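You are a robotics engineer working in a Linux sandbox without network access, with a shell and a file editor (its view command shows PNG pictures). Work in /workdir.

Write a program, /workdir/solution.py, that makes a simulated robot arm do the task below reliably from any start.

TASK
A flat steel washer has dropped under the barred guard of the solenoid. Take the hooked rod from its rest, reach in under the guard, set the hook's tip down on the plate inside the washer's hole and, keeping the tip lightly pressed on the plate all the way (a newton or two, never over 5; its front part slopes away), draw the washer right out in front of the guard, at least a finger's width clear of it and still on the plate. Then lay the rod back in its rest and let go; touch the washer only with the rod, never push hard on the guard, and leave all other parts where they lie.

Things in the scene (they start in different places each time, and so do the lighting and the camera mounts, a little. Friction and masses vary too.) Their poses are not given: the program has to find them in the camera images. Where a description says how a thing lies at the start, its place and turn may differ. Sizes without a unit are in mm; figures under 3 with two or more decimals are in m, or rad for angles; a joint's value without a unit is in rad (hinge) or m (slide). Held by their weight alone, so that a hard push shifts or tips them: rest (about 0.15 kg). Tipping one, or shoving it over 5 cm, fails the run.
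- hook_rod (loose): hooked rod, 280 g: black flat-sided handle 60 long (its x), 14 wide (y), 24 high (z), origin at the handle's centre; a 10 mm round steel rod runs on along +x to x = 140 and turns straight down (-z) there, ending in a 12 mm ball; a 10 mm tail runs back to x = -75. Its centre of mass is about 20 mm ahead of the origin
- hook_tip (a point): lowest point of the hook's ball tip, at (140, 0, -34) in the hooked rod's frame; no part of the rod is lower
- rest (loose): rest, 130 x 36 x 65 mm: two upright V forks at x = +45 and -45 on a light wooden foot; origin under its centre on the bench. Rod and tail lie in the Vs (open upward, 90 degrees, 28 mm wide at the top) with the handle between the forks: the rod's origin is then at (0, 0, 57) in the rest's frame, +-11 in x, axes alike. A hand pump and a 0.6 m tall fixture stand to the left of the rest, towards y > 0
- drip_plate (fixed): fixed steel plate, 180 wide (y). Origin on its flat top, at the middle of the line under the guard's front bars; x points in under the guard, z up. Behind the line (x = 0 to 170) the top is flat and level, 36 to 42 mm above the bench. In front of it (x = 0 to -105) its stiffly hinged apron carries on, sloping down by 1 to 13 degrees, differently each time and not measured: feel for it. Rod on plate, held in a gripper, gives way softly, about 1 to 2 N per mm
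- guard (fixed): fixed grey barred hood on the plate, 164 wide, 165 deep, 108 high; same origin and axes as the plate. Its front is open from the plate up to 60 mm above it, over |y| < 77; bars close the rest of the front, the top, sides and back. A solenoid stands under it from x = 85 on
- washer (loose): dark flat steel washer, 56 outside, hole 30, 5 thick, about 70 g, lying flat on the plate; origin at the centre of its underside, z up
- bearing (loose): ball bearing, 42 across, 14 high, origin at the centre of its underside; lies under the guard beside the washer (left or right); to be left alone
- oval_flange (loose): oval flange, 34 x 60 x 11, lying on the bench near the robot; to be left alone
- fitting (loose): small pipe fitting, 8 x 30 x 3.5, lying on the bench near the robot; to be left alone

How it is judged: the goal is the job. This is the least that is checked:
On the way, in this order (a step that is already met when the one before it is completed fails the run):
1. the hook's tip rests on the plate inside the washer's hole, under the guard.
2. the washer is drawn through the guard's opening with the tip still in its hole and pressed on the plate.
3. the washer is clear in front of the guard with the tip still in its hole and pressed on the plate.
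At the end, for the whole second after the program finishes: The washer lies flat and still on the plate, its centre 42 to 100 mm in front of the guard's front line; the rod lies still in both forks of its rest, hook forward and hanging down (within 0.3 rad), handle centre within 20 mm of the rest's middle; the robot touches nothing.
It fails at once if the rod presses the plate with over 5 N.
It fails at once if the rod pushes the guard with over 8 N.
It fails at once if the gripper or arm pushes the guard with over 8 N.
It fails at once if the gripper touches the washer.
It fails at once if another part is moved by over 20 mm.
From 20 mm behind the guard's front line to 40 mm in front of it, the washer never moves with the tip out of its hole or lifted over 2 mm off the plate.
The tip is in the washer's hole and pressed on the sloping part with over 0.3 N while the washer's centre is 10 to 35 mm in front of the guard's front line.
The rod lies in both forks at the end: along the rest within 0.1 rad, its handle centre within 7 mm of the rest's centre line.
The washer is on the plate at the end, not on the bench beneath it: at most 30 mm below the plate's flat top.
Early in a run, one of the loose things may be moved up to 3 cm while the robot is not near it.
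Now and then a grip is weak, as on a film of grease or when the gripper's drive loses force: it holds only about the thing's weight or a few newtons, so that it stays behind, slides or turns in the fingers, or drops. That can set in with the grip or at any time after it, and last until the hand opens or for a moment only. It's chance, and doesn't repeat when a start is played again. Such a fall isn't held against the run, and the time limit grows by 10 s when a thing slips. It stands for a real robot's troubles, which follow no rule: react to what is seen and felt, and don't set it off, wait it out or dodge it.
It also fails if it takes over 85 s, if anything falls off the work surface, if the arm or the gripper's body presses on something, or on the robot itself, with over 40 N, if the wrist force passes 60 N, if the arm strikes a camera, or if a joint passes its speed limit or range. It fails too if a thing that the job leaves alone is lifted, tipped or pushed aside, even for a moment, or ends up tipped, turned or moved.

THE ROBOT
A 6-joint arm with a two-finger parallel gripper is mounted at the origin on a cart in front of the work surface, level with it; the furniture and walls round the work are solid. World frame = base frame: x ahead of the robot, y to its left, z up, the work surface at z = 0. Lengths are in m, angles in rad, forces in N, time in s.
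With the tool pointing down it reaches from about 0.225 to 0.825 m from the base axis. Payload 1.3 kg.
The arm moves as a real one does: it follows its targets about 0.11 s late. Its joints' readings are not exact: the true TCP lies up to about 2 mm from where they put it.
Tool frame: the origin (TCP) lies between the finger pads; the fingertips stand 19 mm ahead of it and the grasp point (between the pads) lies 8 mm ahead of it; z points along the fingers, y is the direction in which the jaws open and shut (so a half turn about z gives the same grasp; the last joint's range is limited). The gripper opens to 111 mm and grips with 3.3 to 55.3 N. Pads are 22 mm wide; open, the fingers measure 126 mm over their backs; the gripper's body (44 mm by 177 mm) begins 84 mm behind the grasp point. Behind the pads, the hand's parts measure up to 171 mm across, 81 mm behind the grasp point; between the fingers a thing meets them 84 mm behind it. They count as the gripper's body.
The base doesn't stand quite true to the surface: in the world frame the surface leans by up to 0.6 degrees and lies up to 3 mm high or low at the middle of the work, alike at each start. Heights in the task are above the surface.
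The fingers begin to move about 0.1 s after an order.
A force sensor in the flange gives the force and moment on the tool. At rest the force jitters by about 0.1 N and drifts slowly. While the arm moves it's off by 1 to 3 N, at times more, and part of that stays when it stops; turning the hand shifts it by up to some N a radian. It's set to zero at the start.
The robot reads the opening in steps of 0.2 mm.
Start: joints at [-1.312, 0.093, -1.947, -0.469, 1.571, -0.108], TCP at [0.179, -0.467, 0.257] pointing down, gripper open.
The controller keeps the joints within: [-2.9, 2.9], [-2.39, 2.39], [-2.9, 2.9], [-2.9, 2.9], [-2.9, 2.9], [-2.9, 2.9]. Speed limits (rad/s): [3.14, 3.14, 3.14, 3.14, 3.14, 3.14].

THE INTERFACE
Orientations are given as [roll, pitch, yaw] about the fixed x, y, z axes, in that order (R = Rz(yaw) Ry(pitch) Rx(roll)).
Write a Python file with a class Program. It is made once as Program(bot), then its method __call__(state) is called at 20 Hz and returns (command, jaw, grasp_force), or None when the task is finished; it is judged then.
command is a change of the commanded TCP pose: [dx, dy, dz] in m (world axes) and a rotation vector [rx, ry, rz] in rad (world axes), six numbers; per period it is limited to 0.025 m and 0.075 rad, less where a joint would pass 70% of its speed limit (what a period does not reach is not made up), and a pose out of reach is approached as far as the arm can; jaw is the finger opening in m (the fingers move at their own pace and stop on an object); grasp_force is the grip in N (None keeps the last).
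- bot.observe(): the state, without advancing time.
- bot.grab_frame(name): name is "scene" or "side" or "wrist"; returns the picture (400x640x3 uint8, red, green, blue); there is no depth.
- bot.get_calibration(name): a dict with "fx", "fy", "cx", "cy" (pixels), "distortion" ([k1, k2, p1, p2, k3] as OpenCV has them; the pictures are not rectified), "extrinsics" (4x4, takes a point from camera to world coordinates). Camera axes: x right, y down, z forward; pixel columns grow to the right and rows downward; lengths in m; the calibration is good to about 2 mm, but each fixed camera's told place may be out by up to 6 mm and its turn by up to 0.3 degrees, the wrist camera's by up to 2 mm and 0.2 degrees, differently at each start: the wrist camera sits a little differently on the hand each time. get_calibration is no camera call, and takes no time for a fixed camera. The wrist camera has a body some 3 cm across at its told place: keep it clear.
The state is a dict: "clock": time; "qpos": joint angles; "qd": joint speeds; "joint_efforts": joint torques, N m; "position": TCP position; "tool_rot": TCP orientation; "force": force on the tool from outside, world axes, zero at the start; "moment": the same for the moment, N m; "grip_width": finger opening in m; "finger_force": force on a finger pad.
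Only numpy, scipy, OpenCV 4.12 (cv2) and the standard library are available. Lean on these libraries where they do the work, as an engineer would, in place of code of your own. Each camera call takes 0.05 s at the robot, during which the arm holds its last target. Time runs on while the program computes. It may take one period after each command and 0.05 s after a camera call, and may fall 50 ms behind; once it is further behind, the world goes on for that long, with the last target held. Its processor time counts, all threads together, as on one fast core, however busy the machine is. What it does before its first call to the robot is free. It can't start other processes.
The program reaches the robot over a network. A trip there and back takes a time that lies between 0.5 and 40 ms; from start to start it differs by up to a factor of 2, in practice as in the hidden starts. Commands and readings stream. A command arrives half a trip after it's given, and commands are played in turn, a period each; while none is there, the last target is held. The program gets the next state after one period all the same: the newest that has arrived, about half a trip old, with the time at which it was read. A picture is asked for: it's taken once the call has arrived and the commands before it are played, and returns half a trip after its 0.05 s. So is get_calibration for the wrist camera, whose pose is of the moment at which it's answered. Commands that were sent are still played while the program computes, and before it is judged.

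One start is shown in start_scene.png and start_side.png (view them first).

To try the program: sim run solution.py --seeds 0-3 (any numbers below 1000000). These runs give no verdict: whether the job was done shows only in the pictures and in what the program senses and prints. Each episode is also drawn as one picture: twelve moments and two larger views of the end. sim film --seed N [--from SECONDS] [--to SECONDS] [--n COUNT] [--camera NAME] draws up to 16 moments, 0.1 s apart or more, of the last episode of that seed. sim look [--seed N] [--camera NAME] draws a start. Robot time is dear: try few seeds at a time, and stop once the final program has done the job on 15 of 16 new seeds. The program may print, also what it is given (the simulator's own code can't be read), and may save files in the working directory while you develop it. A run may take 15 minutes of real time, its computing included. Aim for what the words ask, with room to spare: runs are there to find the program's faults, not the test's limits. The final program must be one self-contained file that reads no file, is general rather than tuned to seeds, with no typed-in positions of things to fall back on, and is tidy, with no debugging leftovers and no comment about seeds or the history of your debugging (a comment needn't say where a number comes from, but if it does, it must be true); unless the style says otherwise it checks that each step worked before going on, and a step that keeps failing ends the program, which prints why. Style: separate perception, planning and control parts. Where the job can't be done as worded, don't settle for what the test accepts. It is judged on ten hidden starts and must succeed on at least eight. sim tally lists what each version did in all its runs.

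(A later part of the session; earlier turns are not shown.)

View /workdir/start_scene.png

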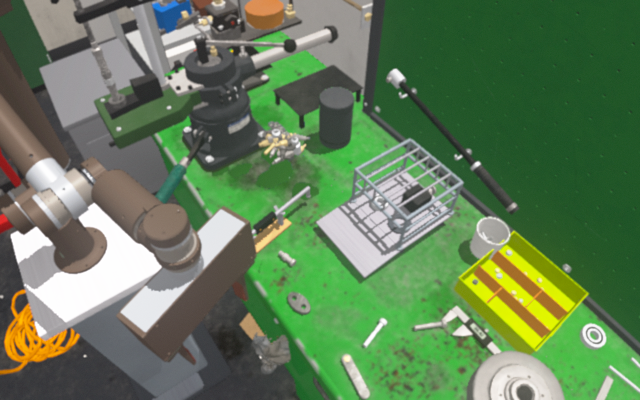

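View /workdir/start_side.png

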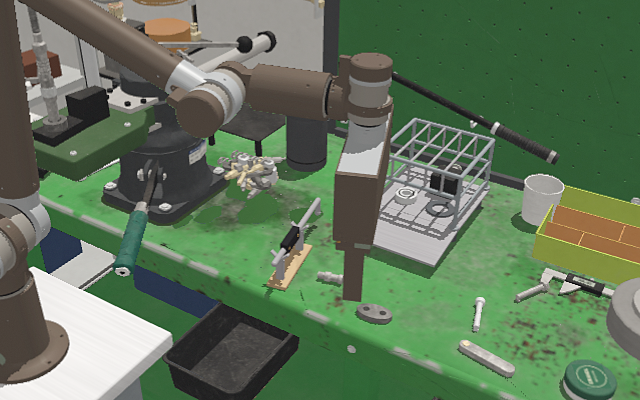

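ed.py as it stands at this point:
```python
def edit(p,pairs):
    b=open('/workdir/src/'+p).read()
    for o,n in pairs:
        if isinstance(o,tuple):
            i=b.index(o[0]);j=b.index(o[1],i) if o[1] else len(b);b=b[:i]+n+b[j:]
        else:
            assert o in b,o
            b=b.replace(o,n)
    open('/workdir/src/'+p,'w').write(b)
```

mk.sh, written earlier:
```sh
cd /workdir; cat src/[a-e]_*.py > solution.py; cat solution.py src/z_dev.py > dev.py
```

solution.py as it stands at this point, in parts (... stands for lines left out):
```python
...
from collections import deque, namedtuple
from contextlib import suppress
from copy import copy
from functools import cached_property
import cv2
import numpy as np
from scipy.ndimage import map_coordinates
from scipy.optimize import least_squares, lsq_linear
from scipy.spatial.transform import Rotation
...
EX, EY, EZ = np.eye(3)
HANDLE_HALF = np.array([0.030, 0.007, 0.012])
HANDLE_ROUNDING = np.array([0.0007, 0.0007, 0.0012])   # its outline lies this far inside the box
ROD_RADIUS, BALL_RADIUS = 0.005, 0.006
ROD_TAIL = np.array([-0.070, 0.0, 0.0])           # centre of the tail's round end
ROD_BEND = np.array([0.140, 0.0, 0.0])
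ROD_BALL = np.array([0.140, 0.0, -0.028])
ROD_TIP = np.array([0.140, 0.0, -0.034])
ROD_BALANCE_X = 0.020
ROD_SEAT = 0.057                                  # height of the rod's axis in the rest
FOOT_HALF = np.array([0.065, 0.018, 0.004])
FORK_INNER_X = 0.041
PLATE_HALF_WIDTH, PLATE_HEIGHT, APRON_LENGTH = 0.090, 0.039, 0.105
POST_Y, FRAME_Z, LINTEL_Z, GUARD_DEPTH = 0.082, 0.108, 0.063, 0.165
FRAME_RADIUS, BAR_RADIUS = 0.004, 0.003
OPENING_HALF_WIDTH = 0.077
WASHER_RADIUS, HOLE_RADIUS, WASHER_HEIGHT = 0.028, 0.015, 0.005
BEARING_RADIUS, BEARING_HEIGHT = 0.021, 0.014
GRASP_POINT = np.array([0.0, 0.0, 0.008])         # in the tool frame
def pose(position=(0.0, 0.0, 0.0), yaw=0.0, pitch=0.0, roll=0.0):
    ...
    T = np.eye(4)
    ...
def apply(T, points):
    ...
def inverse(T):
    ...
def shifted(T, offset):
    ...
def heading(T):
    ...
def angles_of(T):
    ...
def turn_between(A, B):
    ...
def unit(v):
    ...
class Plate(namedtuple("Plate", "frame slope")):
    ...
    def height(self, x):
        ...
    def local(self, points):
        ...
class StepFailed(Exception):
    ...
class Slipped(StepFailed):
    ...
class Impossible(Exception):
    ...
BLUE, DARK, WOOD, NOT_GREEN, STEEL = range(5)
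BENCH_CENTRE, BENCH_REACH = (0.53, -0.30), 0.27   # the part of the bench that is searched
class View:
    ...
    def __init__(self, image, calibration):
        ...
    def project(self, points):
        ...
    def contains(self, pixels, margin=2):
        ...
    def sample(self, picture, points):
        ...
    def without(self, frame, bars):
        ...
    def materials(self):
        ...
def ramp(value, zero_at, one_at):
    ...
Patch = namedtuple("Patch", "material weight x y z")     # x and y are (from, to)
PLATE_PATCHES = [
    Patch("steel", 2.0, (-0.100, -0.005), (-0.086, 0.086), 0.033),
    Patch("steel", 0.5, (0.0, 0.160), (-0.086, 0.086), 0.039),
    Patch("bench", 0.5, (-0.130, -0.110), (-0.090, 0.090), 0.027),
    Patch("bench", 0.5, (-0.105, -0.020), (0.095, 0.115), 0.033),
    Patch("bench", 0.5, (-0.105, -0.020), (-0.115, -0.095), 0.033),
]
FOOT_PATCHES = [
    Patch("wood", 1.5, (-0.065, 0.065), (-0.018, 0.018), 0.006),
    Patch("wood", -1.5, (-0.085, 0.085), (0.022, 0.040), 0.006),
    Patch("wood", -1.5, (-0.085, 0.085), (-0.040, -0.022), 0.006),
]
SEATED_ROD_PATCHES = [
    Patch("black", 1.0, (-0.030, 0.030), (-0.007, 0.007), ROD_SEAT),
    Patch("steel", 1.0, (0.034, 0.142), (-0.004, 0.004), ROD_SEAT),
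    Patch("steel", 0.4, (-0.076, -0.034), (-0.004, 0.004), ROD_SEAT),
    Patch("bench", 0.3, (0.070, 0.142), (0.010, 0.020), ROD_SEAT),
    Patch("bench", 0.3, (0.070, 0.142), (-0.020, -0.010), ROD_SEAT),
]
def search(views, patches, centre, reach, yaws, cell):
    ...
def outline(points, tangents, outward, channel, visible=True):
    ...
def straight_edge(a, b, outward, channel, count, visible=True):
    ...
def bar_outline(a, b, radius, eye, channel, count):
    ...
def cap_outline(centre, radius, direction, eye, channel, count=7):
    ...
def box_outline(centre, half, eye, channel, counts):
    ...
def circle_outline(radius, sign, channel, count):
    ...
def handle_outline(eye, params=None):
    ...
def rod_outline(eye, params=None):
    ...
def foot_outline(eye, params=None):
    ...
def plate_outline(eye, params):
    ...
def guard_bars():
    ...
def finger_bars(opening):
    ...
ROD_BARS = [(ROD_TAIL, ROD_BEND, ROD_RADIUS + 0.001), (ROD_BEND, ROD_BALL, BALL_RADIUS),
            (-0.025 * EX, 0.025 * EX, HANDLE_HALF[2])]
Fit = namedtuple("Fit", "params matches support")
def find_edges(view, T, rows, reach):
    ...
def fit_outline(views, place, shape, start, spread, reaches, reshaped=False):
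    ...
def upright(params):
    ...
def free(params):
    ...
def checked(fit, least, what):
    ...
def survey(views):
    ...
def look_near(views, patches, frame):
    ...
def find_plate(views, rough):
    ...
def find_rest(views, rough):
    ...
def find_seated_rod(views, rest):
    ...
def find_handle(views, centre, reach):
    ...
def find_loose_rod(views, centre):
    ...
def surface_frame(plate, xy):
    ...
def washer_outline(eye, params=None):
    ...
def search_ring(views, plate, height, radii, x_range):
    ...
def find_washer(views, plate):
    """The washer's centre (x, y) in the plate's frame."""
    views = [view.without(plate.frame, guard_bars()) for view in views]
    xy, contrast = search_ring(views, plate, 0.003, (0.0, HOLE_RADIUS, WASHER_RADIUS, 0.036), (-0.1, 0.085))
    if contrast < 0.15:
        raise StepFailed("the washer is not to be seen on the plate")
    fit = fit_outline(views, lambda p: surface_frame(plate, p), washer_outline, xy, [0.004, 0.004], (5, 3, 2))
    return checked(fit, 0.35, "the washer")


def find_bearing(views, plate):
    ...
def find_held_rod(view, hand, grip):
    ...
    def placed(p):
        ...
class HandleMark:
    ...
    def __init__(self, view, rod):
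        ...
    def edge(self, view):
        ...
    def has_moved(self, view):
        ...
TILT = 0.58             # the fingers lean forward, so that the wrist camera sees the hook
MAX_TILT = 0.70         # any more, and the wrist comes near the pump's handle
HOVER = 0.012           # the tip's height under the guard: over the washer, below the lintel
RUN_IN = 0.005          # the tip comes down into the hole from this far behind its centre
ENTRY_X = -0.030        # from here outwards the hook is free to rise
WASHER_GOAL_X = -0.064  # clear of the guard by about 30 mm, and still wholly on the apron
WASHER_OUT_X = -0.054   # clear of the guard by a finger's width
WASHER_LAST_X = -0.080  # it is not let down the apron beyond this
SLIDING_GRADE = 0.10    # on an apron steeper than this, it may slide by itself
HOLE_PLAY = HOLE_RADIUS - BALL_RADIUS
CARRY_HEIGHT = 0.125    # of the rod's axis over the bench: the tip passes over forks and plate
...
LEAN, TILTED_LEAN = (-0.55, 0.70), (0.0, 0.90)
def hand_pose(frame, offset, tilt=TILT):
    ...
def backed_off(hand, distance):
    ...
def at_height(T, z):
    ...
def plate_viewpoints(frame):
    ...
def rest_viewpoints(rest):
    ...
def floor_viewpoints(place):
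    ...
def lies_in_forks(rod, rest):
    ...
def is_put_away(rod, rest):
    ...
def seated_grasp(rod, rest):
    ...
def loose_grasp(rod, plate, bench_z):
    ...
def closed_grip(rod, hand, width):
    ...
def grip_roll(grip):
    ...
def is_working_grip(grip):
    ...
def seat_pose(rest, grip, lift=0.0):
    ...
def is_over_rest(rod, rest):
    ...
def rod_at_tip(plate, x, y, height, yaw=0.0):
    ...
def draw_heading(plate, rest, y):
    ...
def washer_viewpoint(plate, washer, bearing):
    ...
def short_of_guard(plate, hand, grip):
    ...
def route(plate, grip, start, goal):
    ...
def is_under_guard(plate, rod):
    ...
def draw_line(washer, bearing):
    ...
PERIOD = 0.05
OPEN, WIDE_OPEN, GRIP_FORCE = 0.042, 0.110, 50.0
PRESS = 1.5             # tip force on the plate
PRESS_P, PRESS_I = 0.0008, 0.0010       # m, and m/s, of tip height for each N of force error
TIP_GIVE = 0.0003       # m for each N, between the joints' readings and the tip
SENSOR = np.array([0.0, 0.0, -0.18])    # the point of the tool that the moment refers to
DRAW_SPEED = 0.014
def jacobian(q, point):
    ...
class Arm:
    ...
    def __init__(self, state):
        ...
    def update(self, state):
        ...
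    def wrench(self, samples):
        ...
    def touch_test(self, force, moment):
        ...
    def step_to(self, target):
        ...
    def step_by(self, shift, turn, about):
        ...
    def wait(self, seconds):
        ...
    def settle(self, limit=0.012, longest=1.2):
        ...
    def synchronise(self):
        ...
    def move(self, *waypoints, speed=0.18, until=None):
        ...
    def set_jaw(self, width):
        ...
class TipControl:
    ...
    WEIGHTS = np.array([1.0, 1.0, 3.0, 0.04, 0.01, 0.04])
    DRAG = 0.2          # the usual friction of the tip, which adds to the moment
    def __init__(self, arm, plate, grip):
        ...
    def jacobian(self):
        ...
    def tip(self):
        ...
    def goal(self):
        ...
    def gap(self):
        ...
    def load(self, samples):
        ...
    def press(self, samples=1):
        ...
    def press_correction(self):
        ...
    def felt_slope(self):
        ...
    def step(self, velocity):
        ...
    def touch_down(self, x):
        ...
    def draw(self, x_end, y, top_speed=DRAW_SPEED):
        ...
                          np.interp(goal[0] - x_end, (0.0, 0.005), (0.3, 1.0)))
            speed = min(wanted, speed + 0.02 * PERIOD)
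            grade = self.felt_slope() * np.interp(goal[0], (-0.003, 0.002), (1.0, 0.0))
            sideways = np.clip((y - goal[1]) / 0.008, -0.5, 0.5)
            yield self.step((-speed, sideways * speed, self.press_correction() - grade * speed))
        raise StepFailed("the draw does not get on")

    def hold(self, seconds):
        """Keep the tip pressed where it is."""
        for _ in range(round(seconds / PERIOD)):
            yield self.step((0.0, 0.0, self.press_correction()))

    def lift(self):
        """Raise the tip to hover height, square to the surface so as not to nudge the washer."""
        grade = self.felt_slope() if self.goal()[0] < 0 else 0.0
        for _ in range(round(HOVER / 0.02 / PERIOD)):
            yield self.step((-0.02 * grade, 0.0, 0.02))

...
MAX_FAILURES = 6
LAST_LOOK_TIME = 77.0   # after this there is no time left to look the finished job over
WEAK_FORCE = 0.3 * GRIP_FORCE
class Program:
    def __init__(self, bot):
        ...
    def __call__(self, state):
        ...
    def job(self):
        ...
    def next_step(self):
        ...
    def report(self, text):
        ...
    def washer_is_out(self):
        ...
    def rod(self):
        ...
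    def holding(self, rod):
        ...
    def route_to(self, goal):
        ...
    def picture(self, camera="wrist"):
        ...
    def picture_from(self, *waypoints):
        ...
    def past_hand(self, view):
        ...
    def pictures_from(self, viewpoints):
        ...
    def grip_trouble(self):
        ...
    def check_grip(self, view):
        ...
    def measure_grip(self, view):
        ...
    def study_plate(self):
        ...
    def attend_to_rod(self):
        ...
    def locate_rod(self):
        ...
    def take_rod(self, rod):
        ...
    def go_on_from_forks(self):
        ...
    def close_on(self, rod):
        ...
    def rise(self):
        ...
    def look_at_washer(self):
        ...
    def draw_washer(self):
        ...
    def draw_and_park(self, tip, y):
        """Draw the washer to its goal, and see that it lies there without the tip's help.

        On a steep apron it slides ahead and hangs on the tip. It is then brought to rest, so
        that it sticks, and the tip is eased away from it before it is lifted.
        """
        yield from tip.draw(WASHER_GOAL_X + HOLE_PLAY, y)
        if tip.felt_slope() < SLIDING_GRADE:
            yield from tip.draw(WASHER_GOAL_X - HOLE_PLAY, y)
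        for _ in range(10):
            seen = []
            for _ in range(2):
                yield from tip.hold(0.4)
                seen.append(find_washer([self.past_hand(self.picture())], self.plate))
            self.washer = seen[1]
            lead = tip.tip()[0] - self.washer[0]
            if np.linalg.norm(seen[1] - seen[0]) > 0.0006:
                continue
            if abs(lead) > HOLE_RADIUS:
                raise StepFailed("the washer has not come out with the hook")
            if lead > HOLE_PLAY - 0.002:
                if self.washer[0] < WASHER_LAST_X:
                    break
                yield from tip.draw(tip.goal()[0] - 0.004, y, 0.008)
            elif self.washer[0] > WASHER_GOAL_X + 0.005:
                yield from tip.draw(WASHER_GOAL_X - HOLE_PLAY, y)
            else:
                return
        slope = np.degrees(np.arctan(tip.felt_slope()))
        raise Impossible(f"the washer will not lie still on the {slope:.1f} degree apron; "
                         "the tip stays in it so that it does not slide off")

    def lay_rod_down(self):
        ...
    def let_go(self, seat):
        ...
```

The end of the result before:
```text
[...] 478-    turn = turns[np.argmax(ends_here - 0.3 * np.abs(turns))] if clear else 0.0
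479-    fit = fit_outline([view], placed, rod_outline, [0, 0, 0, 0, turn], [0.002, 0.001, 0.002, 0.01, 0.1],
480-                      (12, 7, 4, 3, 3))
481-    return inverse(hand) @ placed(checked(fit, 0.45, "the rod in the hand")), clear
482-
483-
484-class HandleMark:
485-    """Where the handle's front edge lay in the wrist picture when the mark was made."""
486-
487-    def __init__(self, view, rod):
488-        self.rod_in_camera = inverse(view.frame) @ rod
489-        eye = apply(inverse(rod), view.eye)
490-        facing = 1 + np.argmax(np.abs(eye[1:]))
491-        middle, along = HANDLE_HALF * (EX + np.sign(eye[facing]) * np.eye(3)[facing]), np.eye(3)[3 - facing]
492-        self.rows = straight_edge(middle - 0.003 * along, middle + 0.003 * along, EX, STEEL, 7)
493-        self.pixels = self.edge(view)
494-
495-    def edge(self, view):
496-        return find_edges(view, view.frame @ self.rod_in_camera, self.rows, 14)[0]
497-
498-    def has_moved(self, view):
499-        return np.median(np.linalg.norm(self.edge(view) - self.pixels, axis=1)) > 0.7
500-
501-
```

```bash
cd /workdir && sim run dev.py --seeds 109-110; cat pl.py sh.py
```

```text
seed 109: ran (45.1 s, 0.38 s of it while the program computed)
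  peaks (forces smoothed over 0.04 s; joint_speed as a share of its limit): {'wrist_N': 3.77, 'joint_speed': 0.33}
  printed:
     43.6 s  giving up: the washer will not lie still on the 10.2 degree apron; the tip stays in it so that it does not slide off
    /workdir/d/r_2021495.pkl
    plate [ 0.6123 -0.3417  0.0404] -0.16 0.198 rest [ 0.3864 -0.2368  0.0001] 0.31
    ['bearing [0.0495 0.0315] @3.9', 'washer [ 0.0553 -0.0363] @3.9', 'washer [ 0.0562 -0.0367] @12.8', 'bearing [0.0495 0.0315] @12.8', 'washer [-0.0623 -0.0396] @28.0', 'washer [-0.0623 -0.0396] @28.5', 'washer [-0.0667 -0.0396] @30.1', 'washer [-0.0677 -0.0399] @30.7', 'washer [-0.0666 -0.0396] @31.2', 'washer [-0.0678 -0.0399] @31.8', 'washer [-0.0677 -0.0399] @32.3', 'washer [-0.0678 -0.0399] @32.8', 'washer [-0.0716 -0.0399] @34.5', 'washer [-0.0706 -0.0396] @35.0', 'washer [-0.0716 -0.0399] @35.5', 'washer [-0.0715 -0.0399] @36.1', 'washer [-0.0747 -0.0397] @37.7', 'washer [-0.0747 -0.0397] @38.2', 'washer [-0.0795 -0.0399] @39.9', 'washer [-0.0789 -0.0398] @40.4', 'washer [-0.0789 -0.0398] @40.9', 'washer [-0.079  -0.0398] @41.5', 'washer [-0.0832 -0.0397] @43.1', 'washer [-0.0831 -0.0398] @43.6']
    [' 0.06', '_rod True dtip [-1.1 -3.6  0.5] dh [-0.4 -2.2  3.2] @11.1', ' 0.06', ' 0.04']
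    support [0.92, 0.64, 0.72, 0.72, 0.72, 0.72] ['seated_rod [ 0.3843 -0.2381  0.0583] [-0.0285  0.      0.314 ] @7.2']
    press 1.34..1.89 max 1.95  Fz mean 1.99 level 0.3 slope 0.18108449051005326
seed 110: ran (62.26 s, 0.69 s of it while the program computed)
  peaks (forces smoothed over 0.04 s; joint_speed as a share of its limit): {'wrist_N': 4.14, 'joint_speed': 0.23}
  printed:
     26.9 s  drawn with 1.3 to 1.9 N on the tip, down a slope of 12.0 degrees
     29.1 s  the washer has not come out with the hook
     31.1 s  the washer does not match the pictures (30% of its outline)
     31.4 s  the washer does not match the pictures (33% of its outline)
     31.7 s  the washer does not match the pictures (32% of its outline)
     44.8 s  the washer is not to be seen on the plate
     60.8 s  the washer does not match the pictures (32% of its outline)
     60.8 s  giving up: the steps keep failing
    /workdir/d/r_1849391.pkl
    plate [ 0.6262 -0.3604  0.0401] -0.11 0.234 rest [ 0.5165 -0.2287  0.0004] 0.16
    ['bearing [ 0.0465 -0.0315] @3.9', 'washer [0.0433 0.0357] @3.9', 'washer [0.0409 0.0347] @12.3', 'bearing [ 0.0465 -0.0315] @12.3', 'washer [-0.0621  0.034 ] @26.3', 'washer [-0.0621  0.034 ] @26.9', 'washer [ 0.0492 -0.0412] @29.1', 'bearing None @29.1', 'washer [ 0.0127 -0.0551] @32.0', 'bearing [ 0.048 -0.033] @32.0']
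    [' 0.01', '_rod True dtip [ 0.  -0.8 -0.1] dh [ 0.  -0.3 -0. ] @10.5', ' 0.01', ' 0.01', ' 0.01', '_rod True dtip [-0.2 -0.9 -0.7] dh [-0.  -0.4 -0.2] @48.4', ' 0.01', ' 0.02', '_rod True dtip [ 0.4 -0.2 -0. ] dh [0.4 0.1 0.1] @58.8', ' 0.02']
    support [0.92, 0.68, 0.75, 0.75, 0.75, 0.75] ['seated_rod [ 0.5176 -0.229   0.0572] [ 0.0025 -0.      0.1634] @6.6', 'seated_rod [ 0.5164 -0.2292  0.0573] [-0.0064 -0.      0.164 ] @55.0']
    press -0.40..1.94 max 1.94  Fz mean 1.85 level -0.5 slope 0.18469983359981387
seed 109 drawn, picture: /workdir/pics/film_40_109.png
seed 110 drawn, picture: /workdir/pics/film_40_110.png
2 run
from u import *
import sys,glob,os
fn=sys.argv[1] if len(sys.argv)>1 else max(glob.glob('d/r_*.pkl'),key=os.path.getmtime)
d=pickle.load(open(fn,'rb'))
for n in d['notes']: print(n)
T=d['tip'];t=T[:,0];L=[s for s in d['log'] if t[0]-5<s['clock']<t[-1]+1.5];tl=np.array([s['clock'] for s in L]);A=lambda k:np.array([s[k] for s in L])
F=A('force');M=A('moment');i0=np.searchsorted(tl,t[0])
plot('d/m.png',[('tip x',[(t,T[:,1]*1e3)]),('gap, goal-tip z',[(t,np.minimum(T[:,10]*1e3,5)),(t,(T[:,6]-T[:,3])*1e3)]),('F plate xyz',[(t,T[:,7+i]) for i in range(3)]),('F world',[(tl,F[:,i]-F[i0,i]) for i in range(3)]),('M',[(tl,M[:,i]-M[i0,i]) for i in range(3)]),('pitch',[(tl,A('tool_rot')[:,1])]),('eff',[(tl,A('joint_efforts')[:,i]-A('joint_efforts')[i0,i]) for i in range(5)])],H=160)
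im=[x[1][:,:,::-1] for x in d['shots'] if x[0]=='wrist']
while len(im)%3: im.append(im[0]*0)
cv2.imwrite('d/m2.png',np.vstack([np.hstack(im[i:i+3]) for i in range(0,len(im),3)]))
from u import *
import sys
d=pickle.load(open(sys.argv[1],'rb'));a,b=float(sys.argv[2]),float(sys.argv[3])
for n in d['notes']:
    if isinstance(n,str) and not n.startswith(('handle_fr','find_bear')): print(n)
im=[]
for i,x in enumerate(d['shots']):
    if a<x[3]['clock']<b:
        m=x[1][:,:,::-1].copy();cv2.putText(m,'%d: %.1f'%(i,x[3]['clock']),(5,25),0,.8,(0,255,255),2);im.append(cv2.resize(m,None,fx=.75,fy=.75,interpolation=cv2.INTER_AREA))
while len(im)%4: im.append(im[0]*0)
cv2.imwrite(sys.argv[4],np.vstack([np.hstack(im[i:i+4]) for i in range(0,len(im),4)]))
```

```bash
cd /workdir && python3 pl.py d/r_1849391.pkl >/dev/null; cp d/m.png d/m110.png; python3 sh.py d/r_1849391.pkl 25 33 d/s110.png >/dev/null; python3 pl.py d/r_2021495.pkl > /dev/null; python3 - <<'E'
import pickle,numpy as np
np.set_printoptions(precision=4,suppress=True,linewidth=200)
d=pickle.load(open('d/r_1849391.pkl','rb'));T=d['tip']
k=(T[:,0]>22)&(T[:,0]<28)
print(T[k][::3,:11])
print([n for n in d['notes'] if not isinstance(n,str)][-25:])
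E
```

View /workdir/d/s110.png

View /workdir/d/m.png

```text
[[22.0417 -0.0053  0.0346 -0.0016 -0.0062  0.0347 -0.0017  0.0723  1.5402  2.0054  0.0001]
 [22.1917 -0.0065  0.0346 -0.0019 -0.0075  0.0347 -0.002   0.4086  1.4772  1.4225  0.0002]
 [22.3417 -0.0078  0.0346 -0.0022 -0.009   0.0347 -0.0024  0.4537  1.4191  1.9549  0.0002]
 [22.4917 -0.0093  0.0346 -0.0025 -0.0106  0.0347 -0.0027  0.1172  1.4619  2.0793  0.0002]
 [22.6417 -0.011   0.0346 -0.0029 -0.0124  0.0347 -0.0031  0.2585  1.4374  2.0865  0.0003]
 [22.7917 -0.0128  0.0346 -0.0033 -0.0144  0.0347 -0.0036  0.5293  1.4381  1.9855  0.0003]
 [22.9417 -0.0149  0.0345 -0.0037 -0.0165  0.0347 -0.0041  0.4282  1.4881  2.1773  0.0004]
 [23.0917 -0.0168  0.0347 -0.0042 -0.0186  0.0347 -0.0043  0.5052  1.7703  2.8494  0.0003]
 [23.2417 -0.019   0.0347 -0.0047 -0.0207  0.0347 -0.0047  0.0412  1.7204  2.5227  0.0004]
 [23.3917 -0.0212  0.0347 -0.0051 -0.0228  0.0347 -0.0052  0.3532  1.7201  2.364   0.0004]
 [23.5417 -0.0233  0.0347 -0.0056 -0.0249  0.0347 -0.0056  0.1792  1.7597  2.5086  0.0004]
 [23.6917 -0.0254  0.0347 -0.006  -0.027   0.0347 -0.006   0.1926  1.6545  2.3466  0.0005]
 [23.8417 -0.0275  0.0347 -0.0065 -0.0291  0.0347 -0.0065  0.4656  1.6329  2.5047  0.0006]
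 [23.9917 -0.0296  0.0347 -0.0069 -0.0312  0.0347 -0.0069  0.2537  1.7021  2.0954  0.0006]
 [24.1417 -0.0317  0.0346 -0.0073 -0.0333  0.0347 -0.0073  0.2928  1.6099  2.228   0.0007]
 [24.2917 -0.0338  0.0346 -0.0077 -0.0354  0.0347 -0.0078  0.3615  1.5645  2.2684  0.0008]
 [24.4417 -0.0359  0.0346 -0.0082 -0.0375  0.0347 -0.0083  0.131   1.5392  2.3927  0.0008]
 [24.5917 -0.038   0.0346 -0.0086 -0.0396  0.0347 -0.0087  0.4681  1.5586  2.586   0.0009]
 [24.7417 -0.0401  0.0346 -0.0091 -0.0417  0.0347 -0.0092  0.2248  1.497   2.3716  0.001 ]
 [24.8917 -0.0422  0.0346 -0.0095 -0.0438  0.0347 -0.0096  0.295   1.4993  2.1851  0.001 ]
 [25.0417 -0.0443  0.0346 -0.0099 -0.0459  0.0347 -0.0101 -0.0972  1.5099  1.9774  0.0011]
 [25.1917 -0.0464  0.0346 -0.0104 -0.048   0.0347 -0.0106  0.2543  1.4681  2.1768  0.0011]
 [25.3417 -0.0485  0.0346 -0.0108 -0.0501  0.0347 -0.0111  0.4096  1.3732  1.807   0.0012]
 [25.4917 -0.0505  0.0346 -0.0113 -0.052   0.0347 -0.0114  0.1238  1.4507  1.9567  0.0013]
 [25.6417 -0.0523  0.0346 -0.0116 -0.0534  0.0347 -0.0118  0.1306  1.4445  1.9906  0.0013]
 [25.7917 -0.0536  0.0346 -0.0119 -0.0544  0.0347 -0.012  -0.041   1.4283  1.786   0.0013]
 [25.9417 -0.0546  0.0345 -0.0121 -0.0551  0.0347 -0.0122  0.2067  1.4261  1.843   0.0014]
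 [26.0917 -0.0552  0.0346 -0.0122 -0.0551  0.0347 -0.0122  0.0709  1.5007  1.9227  0.0014]
 [26.2417 -0.0552  0.0346 -0.0123 -0.0551  0.0347 -0.0121 -0.3237  1.6099  2.4522  0.0013]
 [26.5    -0.0552  0.0346 -0.0123 -0.0551  0.0347 -0.012  -0.5091  1.6154  2.3128  0.0013]
 [26.65   -0.0552  0.0346 -0.0124 -0.0551  0.0347 -0.012  -0.5734  1.6307  2.4019  0.0013]
 [26.8    -0.0552  0.0346 -0.0124 -0.0551  0.0347 -0.012  -0.2761  1.6604  2.2348  0.0013]
 [27.0583 -0.0553  0.0346 -0.0123 -0.0555  0.0347 -0.01    0.3582  1.6926  2.2585  0.0014]
 [27.2083 -0.057   0.0344 -0.012  -0.0562  0.0347 -0.007   0.2948 -0.099  -0.0351  0.002 ]
 [27.3583 -0.0571  0.0346 -0.0082 -0.0568  0.0347 -0.004   0.19   -0.107   0.3028  0.0059]
 [27.5083 -0.0575  0.0345 -0.0047 -0.0575  0.0347 -0.001   0.1285 -0.2162 -0.1028  0.0095]]
[('fit', array([ 0.0479, -0.0319]), 0.33), ('ring', (array([ 0.0455, -0.033 ]), 0.20089662075042725)), ('fit', array([ 0.0481, -0.0317]), 0.32), ('ring', (array([ 0.014, -0.054]), 0.19510415196418762)), ('fit', array([ 0.0127, -0.0551]), 0.38), ('ring', (array([ 0.048, -0.033]), 0.44414010643959045)), ('ring', (array([-0.007, -0.012]), 0.14499734342098236)), ('search', (array([ 0.5166, -0.2287,  0.1643]), 0.7250026861826578)), ('fit', array([ 0.5169, -0.2287,  0.0006,  0.1665]), 0.89), ('fit', array([ 0.5169, -0.2287,  0.0006,  0.1663]), 0.89), ('search', (array([ 0.5166, -0.2287,  0.1643]), 0.41127263175116646)), ('fit', array([ 0.5169, -0.2287,  0.0006,  0.1665]), 0.89), ('fit', array([ 0.5169, -0.2287,  0.0006,  0.1663]), 0.89), ('fit', array([-0.0002,  0.0005,  0.0002, -0.0045, -0.0037]), 0.93), ('search', (array([ 0.5169, -0.2287,  0.1665]), 0.485500971476237)), ('fit', array([ 0.5165, -0.2287,  0.0004,  0.1649]), 0.72), ('fit', array([ 0.5165, -0.2287,  0.0004,  0.1651]), 0.72), ('search', (array([ 0.5169, -0.2287,  0.1665]), 0.787338998582628)), ('fit', array([ 0.5165, -0.2287,  0.0004,  0.1649]), 0.72), ('fit', array([ 0.5165, -0.2287,  0.0004,  0.1651]),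 0.72), ('search', (array([ 0.5165, -0.2287,  0.1649]), 0.936286449432373)), ('fit', array([ 0.5164, -0.2292,  0.0573,  0.164 , -0.    , -0.0064]), 0.93), ('fit', array([ 0.0004, -0.    ,  0.0001, -0.0026, -0.0012]), 0.9), ('ring', (array([ 0.047, -0.039]), 0.27521055936813354)), ('fit', array([ 0.0487, -0.0393]), 0.32)]
```

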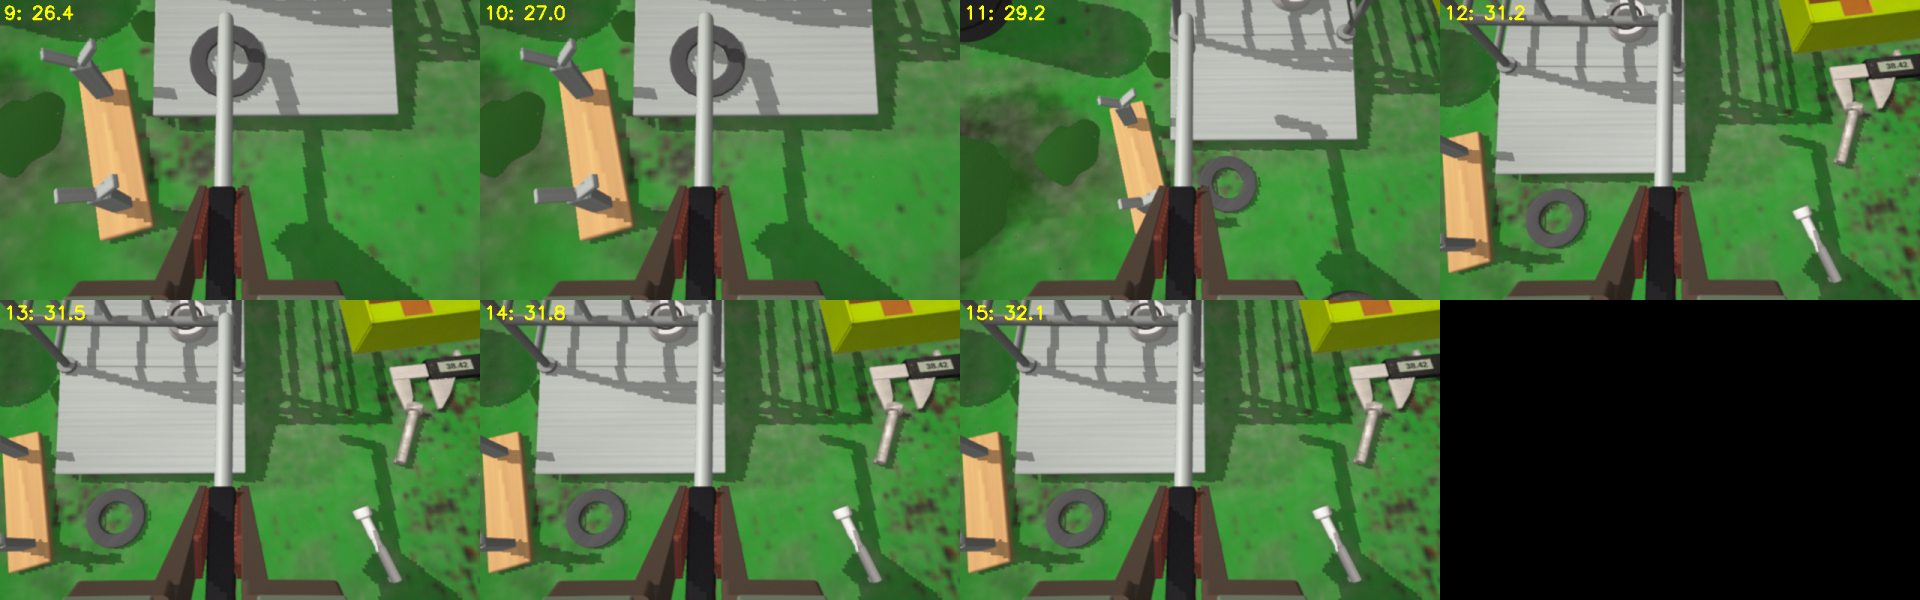

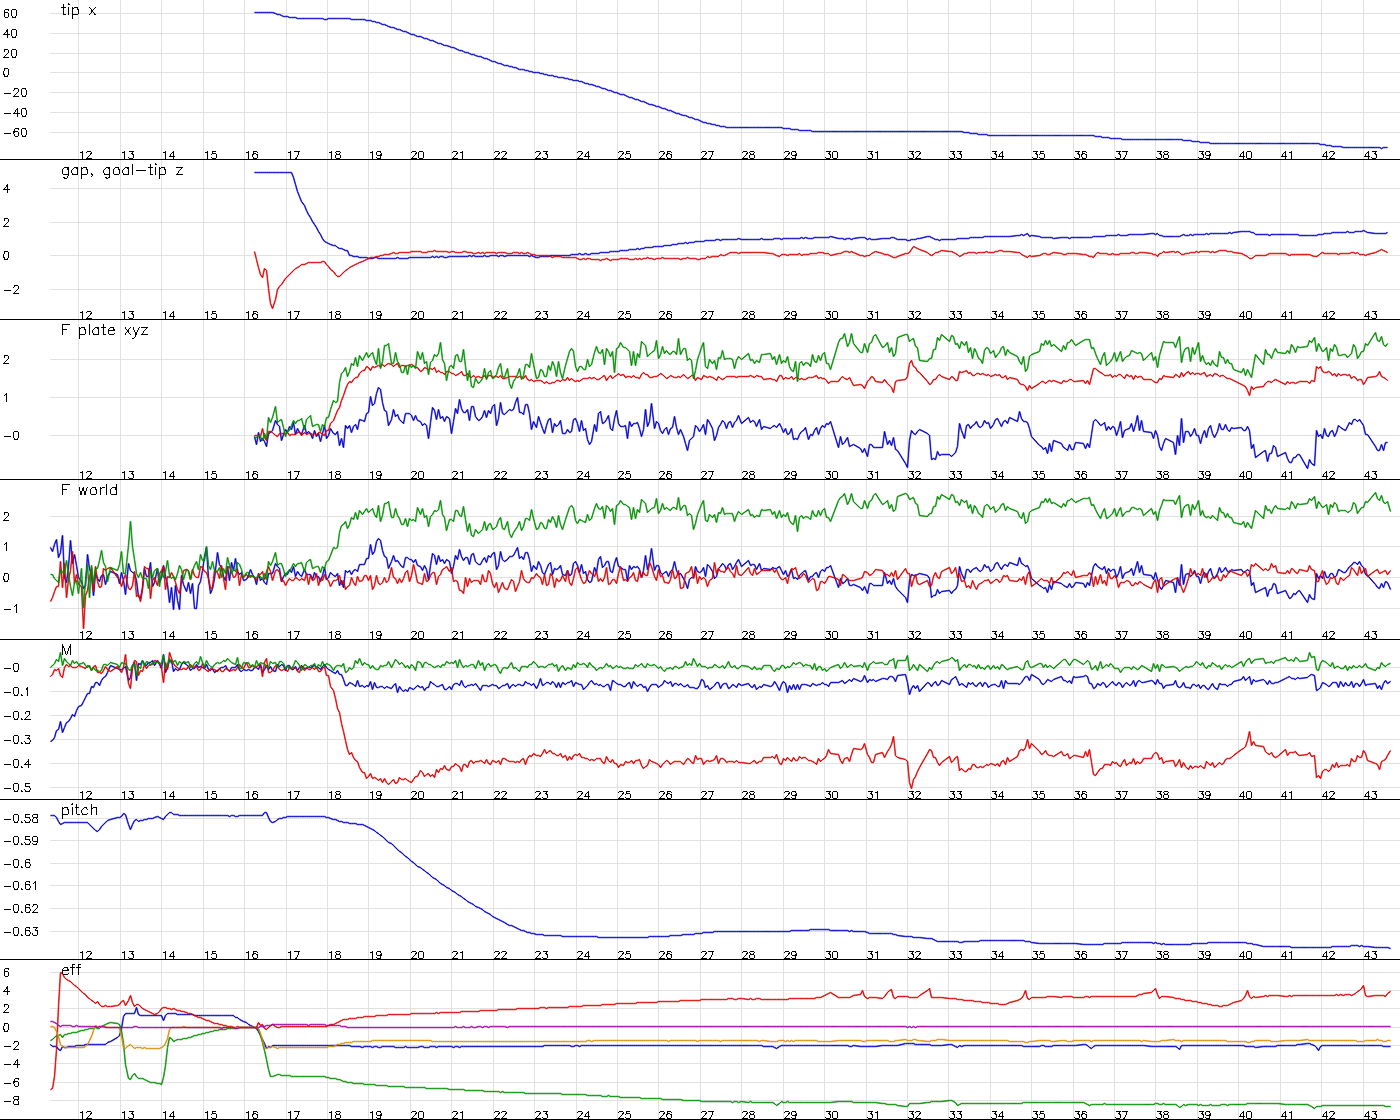

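```bash
cd /workdir && cat dev.py > exp.py && cat >> exp.py <<'E'

def _park(self, tip, y):
    arm=self.arm
    def look(tag):
        w=find_washer([self.past_hand(self.picture())], self.plate)
        print('%.1f %s washer %.1f tip %.1f lead %.1f press %.1f'%(arm.state['clock'],tag,w[0]*1e3,tip.tip()[0]*1e3,(tip.tip()[0]-w[0])*1e3,tip.press(3)))
    g=lambda: tip.felt_slope()
    def along(d,v,up=0):
        n=max(1,round(abs(d)/v/PERIOD)); ax=tip.axes@np.array([1,0,G])
        for _ in range(n): yield arm.step_to(shifted(arm.target,ax*d/n+EZ*up/n))
    def ease(d,v):
        n=max(1,round(abs(d)/v/PERIOD))
        for _ in range(n): yield tip.step((-d/n/PERIOD,0,-G*d/n/PERIOD))
    yield from tip.draw(-0.046, y); G=g()
    for tag,dw,v in (('A',1.5,.008),('A2',3,.002),('A3',1.0,.04)):
        yield from arm.wait(dw); look(tag+' before'); yield from ease(.004,v); yield from arm.wait(.6); look(tag+' after')
    for _ in range(3): yield tip.step((0,0,.012))
    for tag,dw,v in (('B',1.5,.008),('B2',3,.002),('B3',1.0,.04)):
        yield from arm.wait(dw); look(tag+' before'); yield from ease(.004,v); yield from arm.wait(.6); look(tag+' after')
    yield from along(.02,.01,.001)
    for tag,v,dw,v2 in (('C',.004,1.5,.008),('C2',.04,0,.04),('C3',.08,.3,.08),('C4',.002,6,.02)):
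        yield from along(.005,v); yield from arm.wait(dw); 
        if dw>1: look(tag+' before')
        yield from along(-.005,v2); yield from arm.wait(.6); look(tag+' after')
    raise Impossible('test')
Program.draw_and_park=_park
E
sim run exp.py --seeds 109 | grep -v "^    \['"
```

```text
seed 109: ran (67.68 s, 0.42 s of it while the program computed)
  peaks (forces smoothed over 0.04 s; joint_speed as a share of its limit): {'wrist_N': 3.78, 'joint_speed': 0.33}
  printed:
    28.3 A before washer -54.5 tip -46.2 lead 8.3 press 1.4
    29.6 A after washer -57.8 tip -50.2 lead 7.7 press 1.4
    32.7 A2 before washer -57.7 tip -50.2 lead 7.5 press 1.4
    35.4 A2 after washer -61.4 tip -54.1 lead 7.3 press 1.3
    36.6 A3 before washer -61.4 tip -54.2 lead 7.3 press 1.3
    37.4 A3 after washer -67.0 tip -58.4 lead 8.6 press 1.2
    39.2 B before washer -66.9 tip -58.5 lead 8.4 press -0.2
    40.4 B after washer -69.7 tip -62.3 lead 7.4 press -0.2
    43.6 B2 before washer -71.3 tip -62.1 lead 9.2 press -0.2
    46.3 B2 after washer -73.5 tip -66.1 lead 7.4 press -0.2
    47.4 B3 before washer -73.5 tip -66.1 lead 7.4 press -0.2
    48.3 B3 after washer -78.1 tip -70.8 lead 7.3 press -0.3
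    53.1 C before washer -53.5 tip -45.2 lead 8.4 press -0.2
    54.5 C after washer -58.4 tip -50.1 lead 8.3 press -0.2
    55.4 C2 after washer -57.8 tip -49.8 lead 8.1 press -0.2
    56.6 C3 after washer -55.1 tip -49.6 lead 5.5 press -0.2
    65.2 C4 before washer -53.6 tip -45.2 lead 8.4 press -0.2
    66.2 C4 after washer -58.8 tip -50.1 lead 8.7 press -0.2
     66.2 s  giving up: test
    /workdir/d/r_2021495.pkl
    plate [ 0.6124 -0.3416  0.0403] -0.16 0.198 rest [ 0.3865 -0.2367  0.    ] 0.31
    support [0.93, 0.69, 0.72, 0.72, 0.72, 0.72] ['seated_rod [ 0.3843 -0.238   0.058 ] [-0.0298  0.      0.3137] @7.0']
    press -0.25..1.93 max 1.93  Fz mean 1.61 level 0.1 slope 0.16113564216882534
seed 109 drawn, picture: /workdir/pics/film_41_109.png
1 run
```

```bash
cd /workdir && cat dev.py > exp.py && cat >> exp.py <<'E'

def _park(self, tip, y):
    arm=self.arm
    def look():
        w=find_washer([self.past_hand(self.picture())], self.plate)
        return w[0]*1e3
    def along(d,v,up=0):
        n=max(1,round(abs(d)/v/PERIOD)); ax=tip.axes@np.array([1,0,G])
        for _ in range(n): yield arm.step_to(shifted(arm.target,ax*d/n+EZ*up/n))
    yield from tip.draw(-0.060, y); G=tip.felt_slope()
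    for _ in range(3): yield tip.step((0,0,.013))
    yield from arm.wait(.4)
    for v,dw,v2 in ((.08,.3,.08),(.02,.3,.08),(.02,1.5,.08),(.02,1.5,.25),(.14,.3,.25),(.14,0,.25),(.25,0,.25),(.02,.3,.02),(.08,.3,.08),(.08,3,.08)):
        yield from along(.014,v); yield from arm.wait(dw); x0=tip.tip()[0]*1e3
        yield from along(-.014,v2); t0=arm.state['clock']; out=[]
        for w in (.2,.1,.2,.3,.5,.7):
            yield from arm.wait(w); out.append('%.2f:%.1f'%(arm.state['clock']-t0,look()))
        print(v,dw,v2,'tip %.1f -> %.1f'%(x0,tip.tip()[0]*1e3),' '.join(out))
    raise Impossible('test')
Program.draw_and_park=_park
E
sim run exp.py --seeds 109 | grep -v "^    \['"
```

```text
seed 109: ran (70.73 s, 0.61 s of it while the program computed)
  peaks (forces smoothed over 0.04 s; joint_speed as a share of its limit): {'wrist_N': 4.24, 'joint_speed': 0.33}
  printed:
    0.08 0.3 0.08 tip -48.2 -> -60.3 0.20:-56.9 0.43:-61.3 0.77:-67.0 1.21:-68.1 1.84:-68.1 2.68:-68.1
    0.02 0.3 0.08 tip -46.1 -> -59.3 0.20:-58.3 0.43:-67.8 0.77:-66.7 1.21:-66.7 1.84:-67.7 2.68:-66.7
    0.02 1.5 0.08 tip -46.3 -> -59.7 0.20:-58.7 0.44:-67.9 0.77:-67.3 1.21:-67.6 1.84:-67.4 2.68:-67.4
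    0.02 1.5 0.25 tip -46.3 -> -60.4 0.20:-56.2 0.43:-53.1 0.77:-57.0 1.20:-68.3 1.83:-68.2 2.67:-68.2
    0.14 0.3 0.25 tip -46.9 -> -60.0 0.20:-56.2 0.43:-65.7 0.77:-67.2 1.20:-67.3 1.84:-67.3 2.67:-67.3
    0.14 0 0.25 tip -60.0 -> -60.2 0.20:-66.4 0.43:-66.4 0.77:-67.1 1.21:-68.3 1.84:-68.2 2.67:-68.3
    0.25 0 0.25 tip -60.1 -> -60.2 0.20:-67.1 0.43:-66.6 0.77:-67.3 1.21:-66.9 1.84:-66.9 2.67:-67.0
    0.02 0.3 0.02 tip -46.4 -> -60.3 0.20:-55.6 0.44:-54.8 0.77:-61.5 1.21:-68.3 1.84:-69.8 2.67:-69.3
    0.08 0.3 0.08 tip -45.1 -> -59.2 0.20:-54.4 0.43:-68.0 0.77:-66.7 1.20:-66.9 1.83:-67.7 2.68:-67.6
    0.08 3 0.08 tip -46.1 -> -59.5 0.20:-56.7 0.43:-55.4 0.77:-67.8 1.20:-67.3 1.84:-67.7 2.67:-67.7
     69.2 s  giving up: test
    /workdir/d/r_2021495.pkl
    plate [ 0.6123 -0.3417  0.0404] -0.16 0.198 rest [ 0.3863 -0.2368 -0.    ] 0.31
    support [0.93, 0.66, 0.72, 0.72, 0.72, 0.72] ['seated_rod [ 0.3842 -0.2381  0.0582] [-0.0292  0.      0.3138] @7.3']
    press 1.36..1.83 max 1.83  Fz mean 2.05 level 0.2 slope 0.1806677900057457
seed 109 drawn, picture: /workdir/pics/film_42_109.png
1 run
```

```bash
cd /workdir && python3 - <<'E'
import pickle,glob,numpy as np
for f in sorted(glob.glob('d/r_*.pkl')):
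    try:d=pickle.load(open(f,'rb'))
    except Exception as e: print(f,e);continue
    N=d['notes'];o=[]
    for i,n in enumerate(N):
        if not isinstance(n,str) and n[0]=='fit' and len(n[1])==2 and N[i-1][0]=='ring': o.append((round(N[i-1][1][1],2),n[2]))
    if o: print(f,len(o),'min contrast %.2f min support %.2f'%(min(a for a,b in o),min(b for a,b in o)),o[:2])
E
grep -n "def search_ring" -A22 src/b_perc.py
```

```text
d/r_1730547.pkl 8 min contrast 0.59 min support 0.53 [(0.68, 0.75), (0.66, 0.53)]
d/r_1784714.pkl 9 min contrast 0.52 min support 0.52 [(0.59, 0.82), (0.52, 0.52)]
d/r_1789571.pkl 8 min contrast 0.60 min support 0.61 [(0.66, 0.81), (0.6, 0.62)]
d/r_1849391.pkl 10 min contrast 0.20 min support 0.30 [(0.68, 0.68), (0.69, 0.6)]
d/r_1869787.pkl 9 min contrast 0.56 min support 0.58 [(0.69, 0.73), (0.56, 0.63)]
d/r_1916367.pkl 8 min contrast 0.56 min support 0.64 [(0.66, 0.7), (0.56, 0.66)]
d/r_1960935.pkl 9 min contrast 0.56 min support 0.55 [(0.63, 0.68), (0.56, 0.6)]
d/r_1965352.pkl 5 min contrast 0.53 min support 0.49 [(0.69, 0.74), (0.68, 0.49)]
d/r_1972373.pkl 8 min contrast 0.45 min support 0.43 [(0.45, 0.81), (0.49, 0.43)]
d/r_2021495.pkl 62 min contrast 0.59 min support 0.43 [(0.73, 0.66), (0.65, 0.73)]
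d/r_2030327.pkl 3 min contrast 0.66 min support 0.49 [(0.72, 0.74), (0.66, 0.49)]
d/r_2078100.pkl 12 min contrast 0.38 min support 0.57 [(0.44, 0.67), (0.45, 0.57)]
d/r_2079335.pkl 8 min contrast 0.72 min support 0.53 [(0.76, 0.75), (0.72, 0.53)]
421:def search_ring(views, plate, height, radii, x_range):
422-    """Place on the plate that best shows a dark ring, radii = (from, ring in, ring out, to)."""
423-    cell = 0.0015
424-    k = int(radii[3] / cell) + 1
425-    gx, gy = np.meshgrid(np.arange(x_range[0] - k * cell, x_range[1] + k * cell, cell),
426-                         np.arange(-0.066 - k * cell, 0.066 + k * cell, cell))
427-    grid = apply(plate.frame, np.dstack([gx, gy, plate.height(gx) + height]))
428-    r = np.hypot(*np.mgrid[-k:k + 1, -k:k + 1]) * cell
429-    zones = [(r >= radii[0]) & (r < radii[1] - cell), (r >= radii[1]) & (r <= radii[2]),
430-             (r > radii[2] + cell) & (r <= radii[3])]
431-    zones = [(zone / zone.sum()).astype(np.float32) for zone in zones]
432-    sums, shares = 0, 0
433-    for view in views:
434-        valid = view.sample(1 - view.hidden, grid)
435-        shade = np.log(np.clip(view.sample(view.grey, grid), 25, 255))
436-        shade = np.maximum(shade - np.percentile(shade[valid >= valid.max()], 80), -1.0)
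437-        sums = sums + np.array([cv2.matchTemplate(shade * valid, z, cv2.TM_CCORR) for z in zones])
438-        shares = shares + np.array([cv2.matchTemplate(valid, z, cv2.TM_CCORR) for z in zones])
439-    inner, ring, outer = sums / np.maximum(shares, 1e-3)
440-    trust = ramp(shares[0], 0.05, 0.4)        # the rod may hide most of the hole
441-    contrast = outer - ring + trust * ((inner - outer) / 2 - np.abs(inner - outer) / 4)
442-    seen = ramp(shares[1:].min(axis=0), 0.1, 0.35) * (0.7 + 0.3 * trust)
443-    _, top, _, (i, j) = cv2.minMaxLoc(contrast * seen)
```

```bash
cd /workdir && python3 - <<'E'
from ed import edit
edit('b_perc.py',[('''    return checked(fit, 0.35, "the washer")''','''    return checked(fit, max(0.35, 0.13 / contrast), "the washer")     # a faint ring must fit better''')])
edit('d_ctrl.py',[('''    def hold(self, seconds):
        """Keep the tip pressed where it is."""
        for _ in range(round(seconds / PERIOD)):
            yield self.step((0.0, 0.0, self.press_correction()))

''','')])
edit('e_prog.py',[('yield from tip.hold(0.4)','yield from self.arm.wait(0.4)'),
('seen[0]) > 0.0006','seen[0]) > 0.0015'),
('if lead > HOLE_PLAY - 0.002:','if lead > HOLE_PLAY / 2:'),
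('tip.goal()[0] - 0.004, y, 0.008','tip.goal()[0] - 0.005, y, 0.008')])
E
sh mk.sh; awk 'length>110' solution.py | wc -l; sim run dev.py --seeds 104,110 | cut -c1-600
```

```text
0
seed 104: ran (47.59 s, 1.1 s of it while the program computed)
  peaks (forces smoothed over 0.04 s; joint_speed as a share of its limit): {'wrist_N': 3.91, 'joint_speed': 0.26}
  printed:
     31.9 s  drawn with 1.3 to 1.9 N on the tip, down a slope of 10.5 degrees
     46.1 s  done: the washer's centre is 66 mm in front of the guard, and the rod is in its rest
    /workdir/d/r_1897775.pkl
    plate [ 0.6228 -0.3487  0.0362] -0.22 0.204 rest [ 0.4236 -0.0896 -0.0001] 0.34
    ['bearing [0.051  0.0375] @3.8', 'washer [ 0.0469 -0.0351] @3.8', 'washer [ 0.0463 -0.0361] @13.8', 'bearing [0.0525 0.0375] @13.8', 'washer [-0.0464 -0.0362] @28.5', 'washer [-0.0461 -0.0363] @29.0', 'washer [-0.0639 -0.0364] @31.4', 'washer [-0.0639 -0.0364] @31.9', 'washer [-0.0657 -0.0363] @34.3', 'bearing None @34.3', 'washer [-0.0661 -0.0365] @46.1']
    [' 0.01', '_rod True dtip [ 0.7 -1.1  0.8] dh [ 0.5 -0.2 -0.1] @11.4', ' 0.01', ' 0.06', '_rod True dtip [-0.1 -1.1 -0.3] dh [-0.1 -0.  -0.3] @37.2', ' 0.01']
    support [0.99, 0.62, 0.73, 0.72, 0.73, 0.72] ['seated_rod [ 0.4238 -0.09    0.0563] [-0.0304 -0.      0.34  ] @7.1', 'seated_rod [ 0.4237 -0.0898  0.0561] [-0.0541 -0.      0.3411] @43.7']
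    press -0.24..1.90 max 1.90  Fz mean 1.88 level -1.4 slope 0.16901572008466992
seed 110: ran (37.38 s, 0.48 s of it while the program computed)
  peaks (forces smoothed over 0.04 s; joint_speed as a share of its limit): {'wrist_N': 4.14, 'joint_speed': 0.23}
  printed:
     36.0 s  giving up: the washer will not lie still on the 12.0 degree apron; the tip stays in it so that it does not slide off
    /workdir/d/r_1849391.pkl
    plate [ 0.6262 -0.3604  0.0401] -0.11 0.234 rest [ 0.5167 -0.2287  0.0006] 0.16
    ['bearing [ 0.0465 -0.0315] @3.9', 'washer [0.0433 0.0357] @3.9', 'washer [0.041  0.0348] @12.3', 'bearing [ 0.0465 -0.0315] @12.3', 'washer [-0.0622  0.0341] @26.4', 'washer [-0.0621  0.0342] @26.9', 'washer [-0.0673  0.0343] @28.6', 'washer [-0.0672  0.0343] @29.1', 'washer [-0.0724  0.0344] @30.9', 'washer [-0.0724  0.0344] @31.4', 'washer [-0.0774  0.0344] @33.2', 'washer [-0.0774  0.0344] @33.7', 'washer [-0.0826  0.0345] @35.5', 'washer [-0.0826  0.0345] @36.0']
    [' 0.01', '_rod True dtip [ 0.1 -0.8 -0.1] dh [ 0.1 -0.3 -0.1] @10.5', ' 0.01', ' 0.01']
    support [0.92, 0.67, 0.75, 0.75, 0.75, 0.75] ['seated_rod [ 0.5176 -0.229   0.0572] [ 0.002  -0.      0.1633] @6.6']
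    press 1.32..1.89 max 1.89  Fz mean 1.89 level -0.5 slope 0.21219364760507742
seed 104 drawn, picture: /workdir/pics/film_44_104.png
seed 110 drawn, picture: /workdir/pics/film_44_110.png
2 run
```

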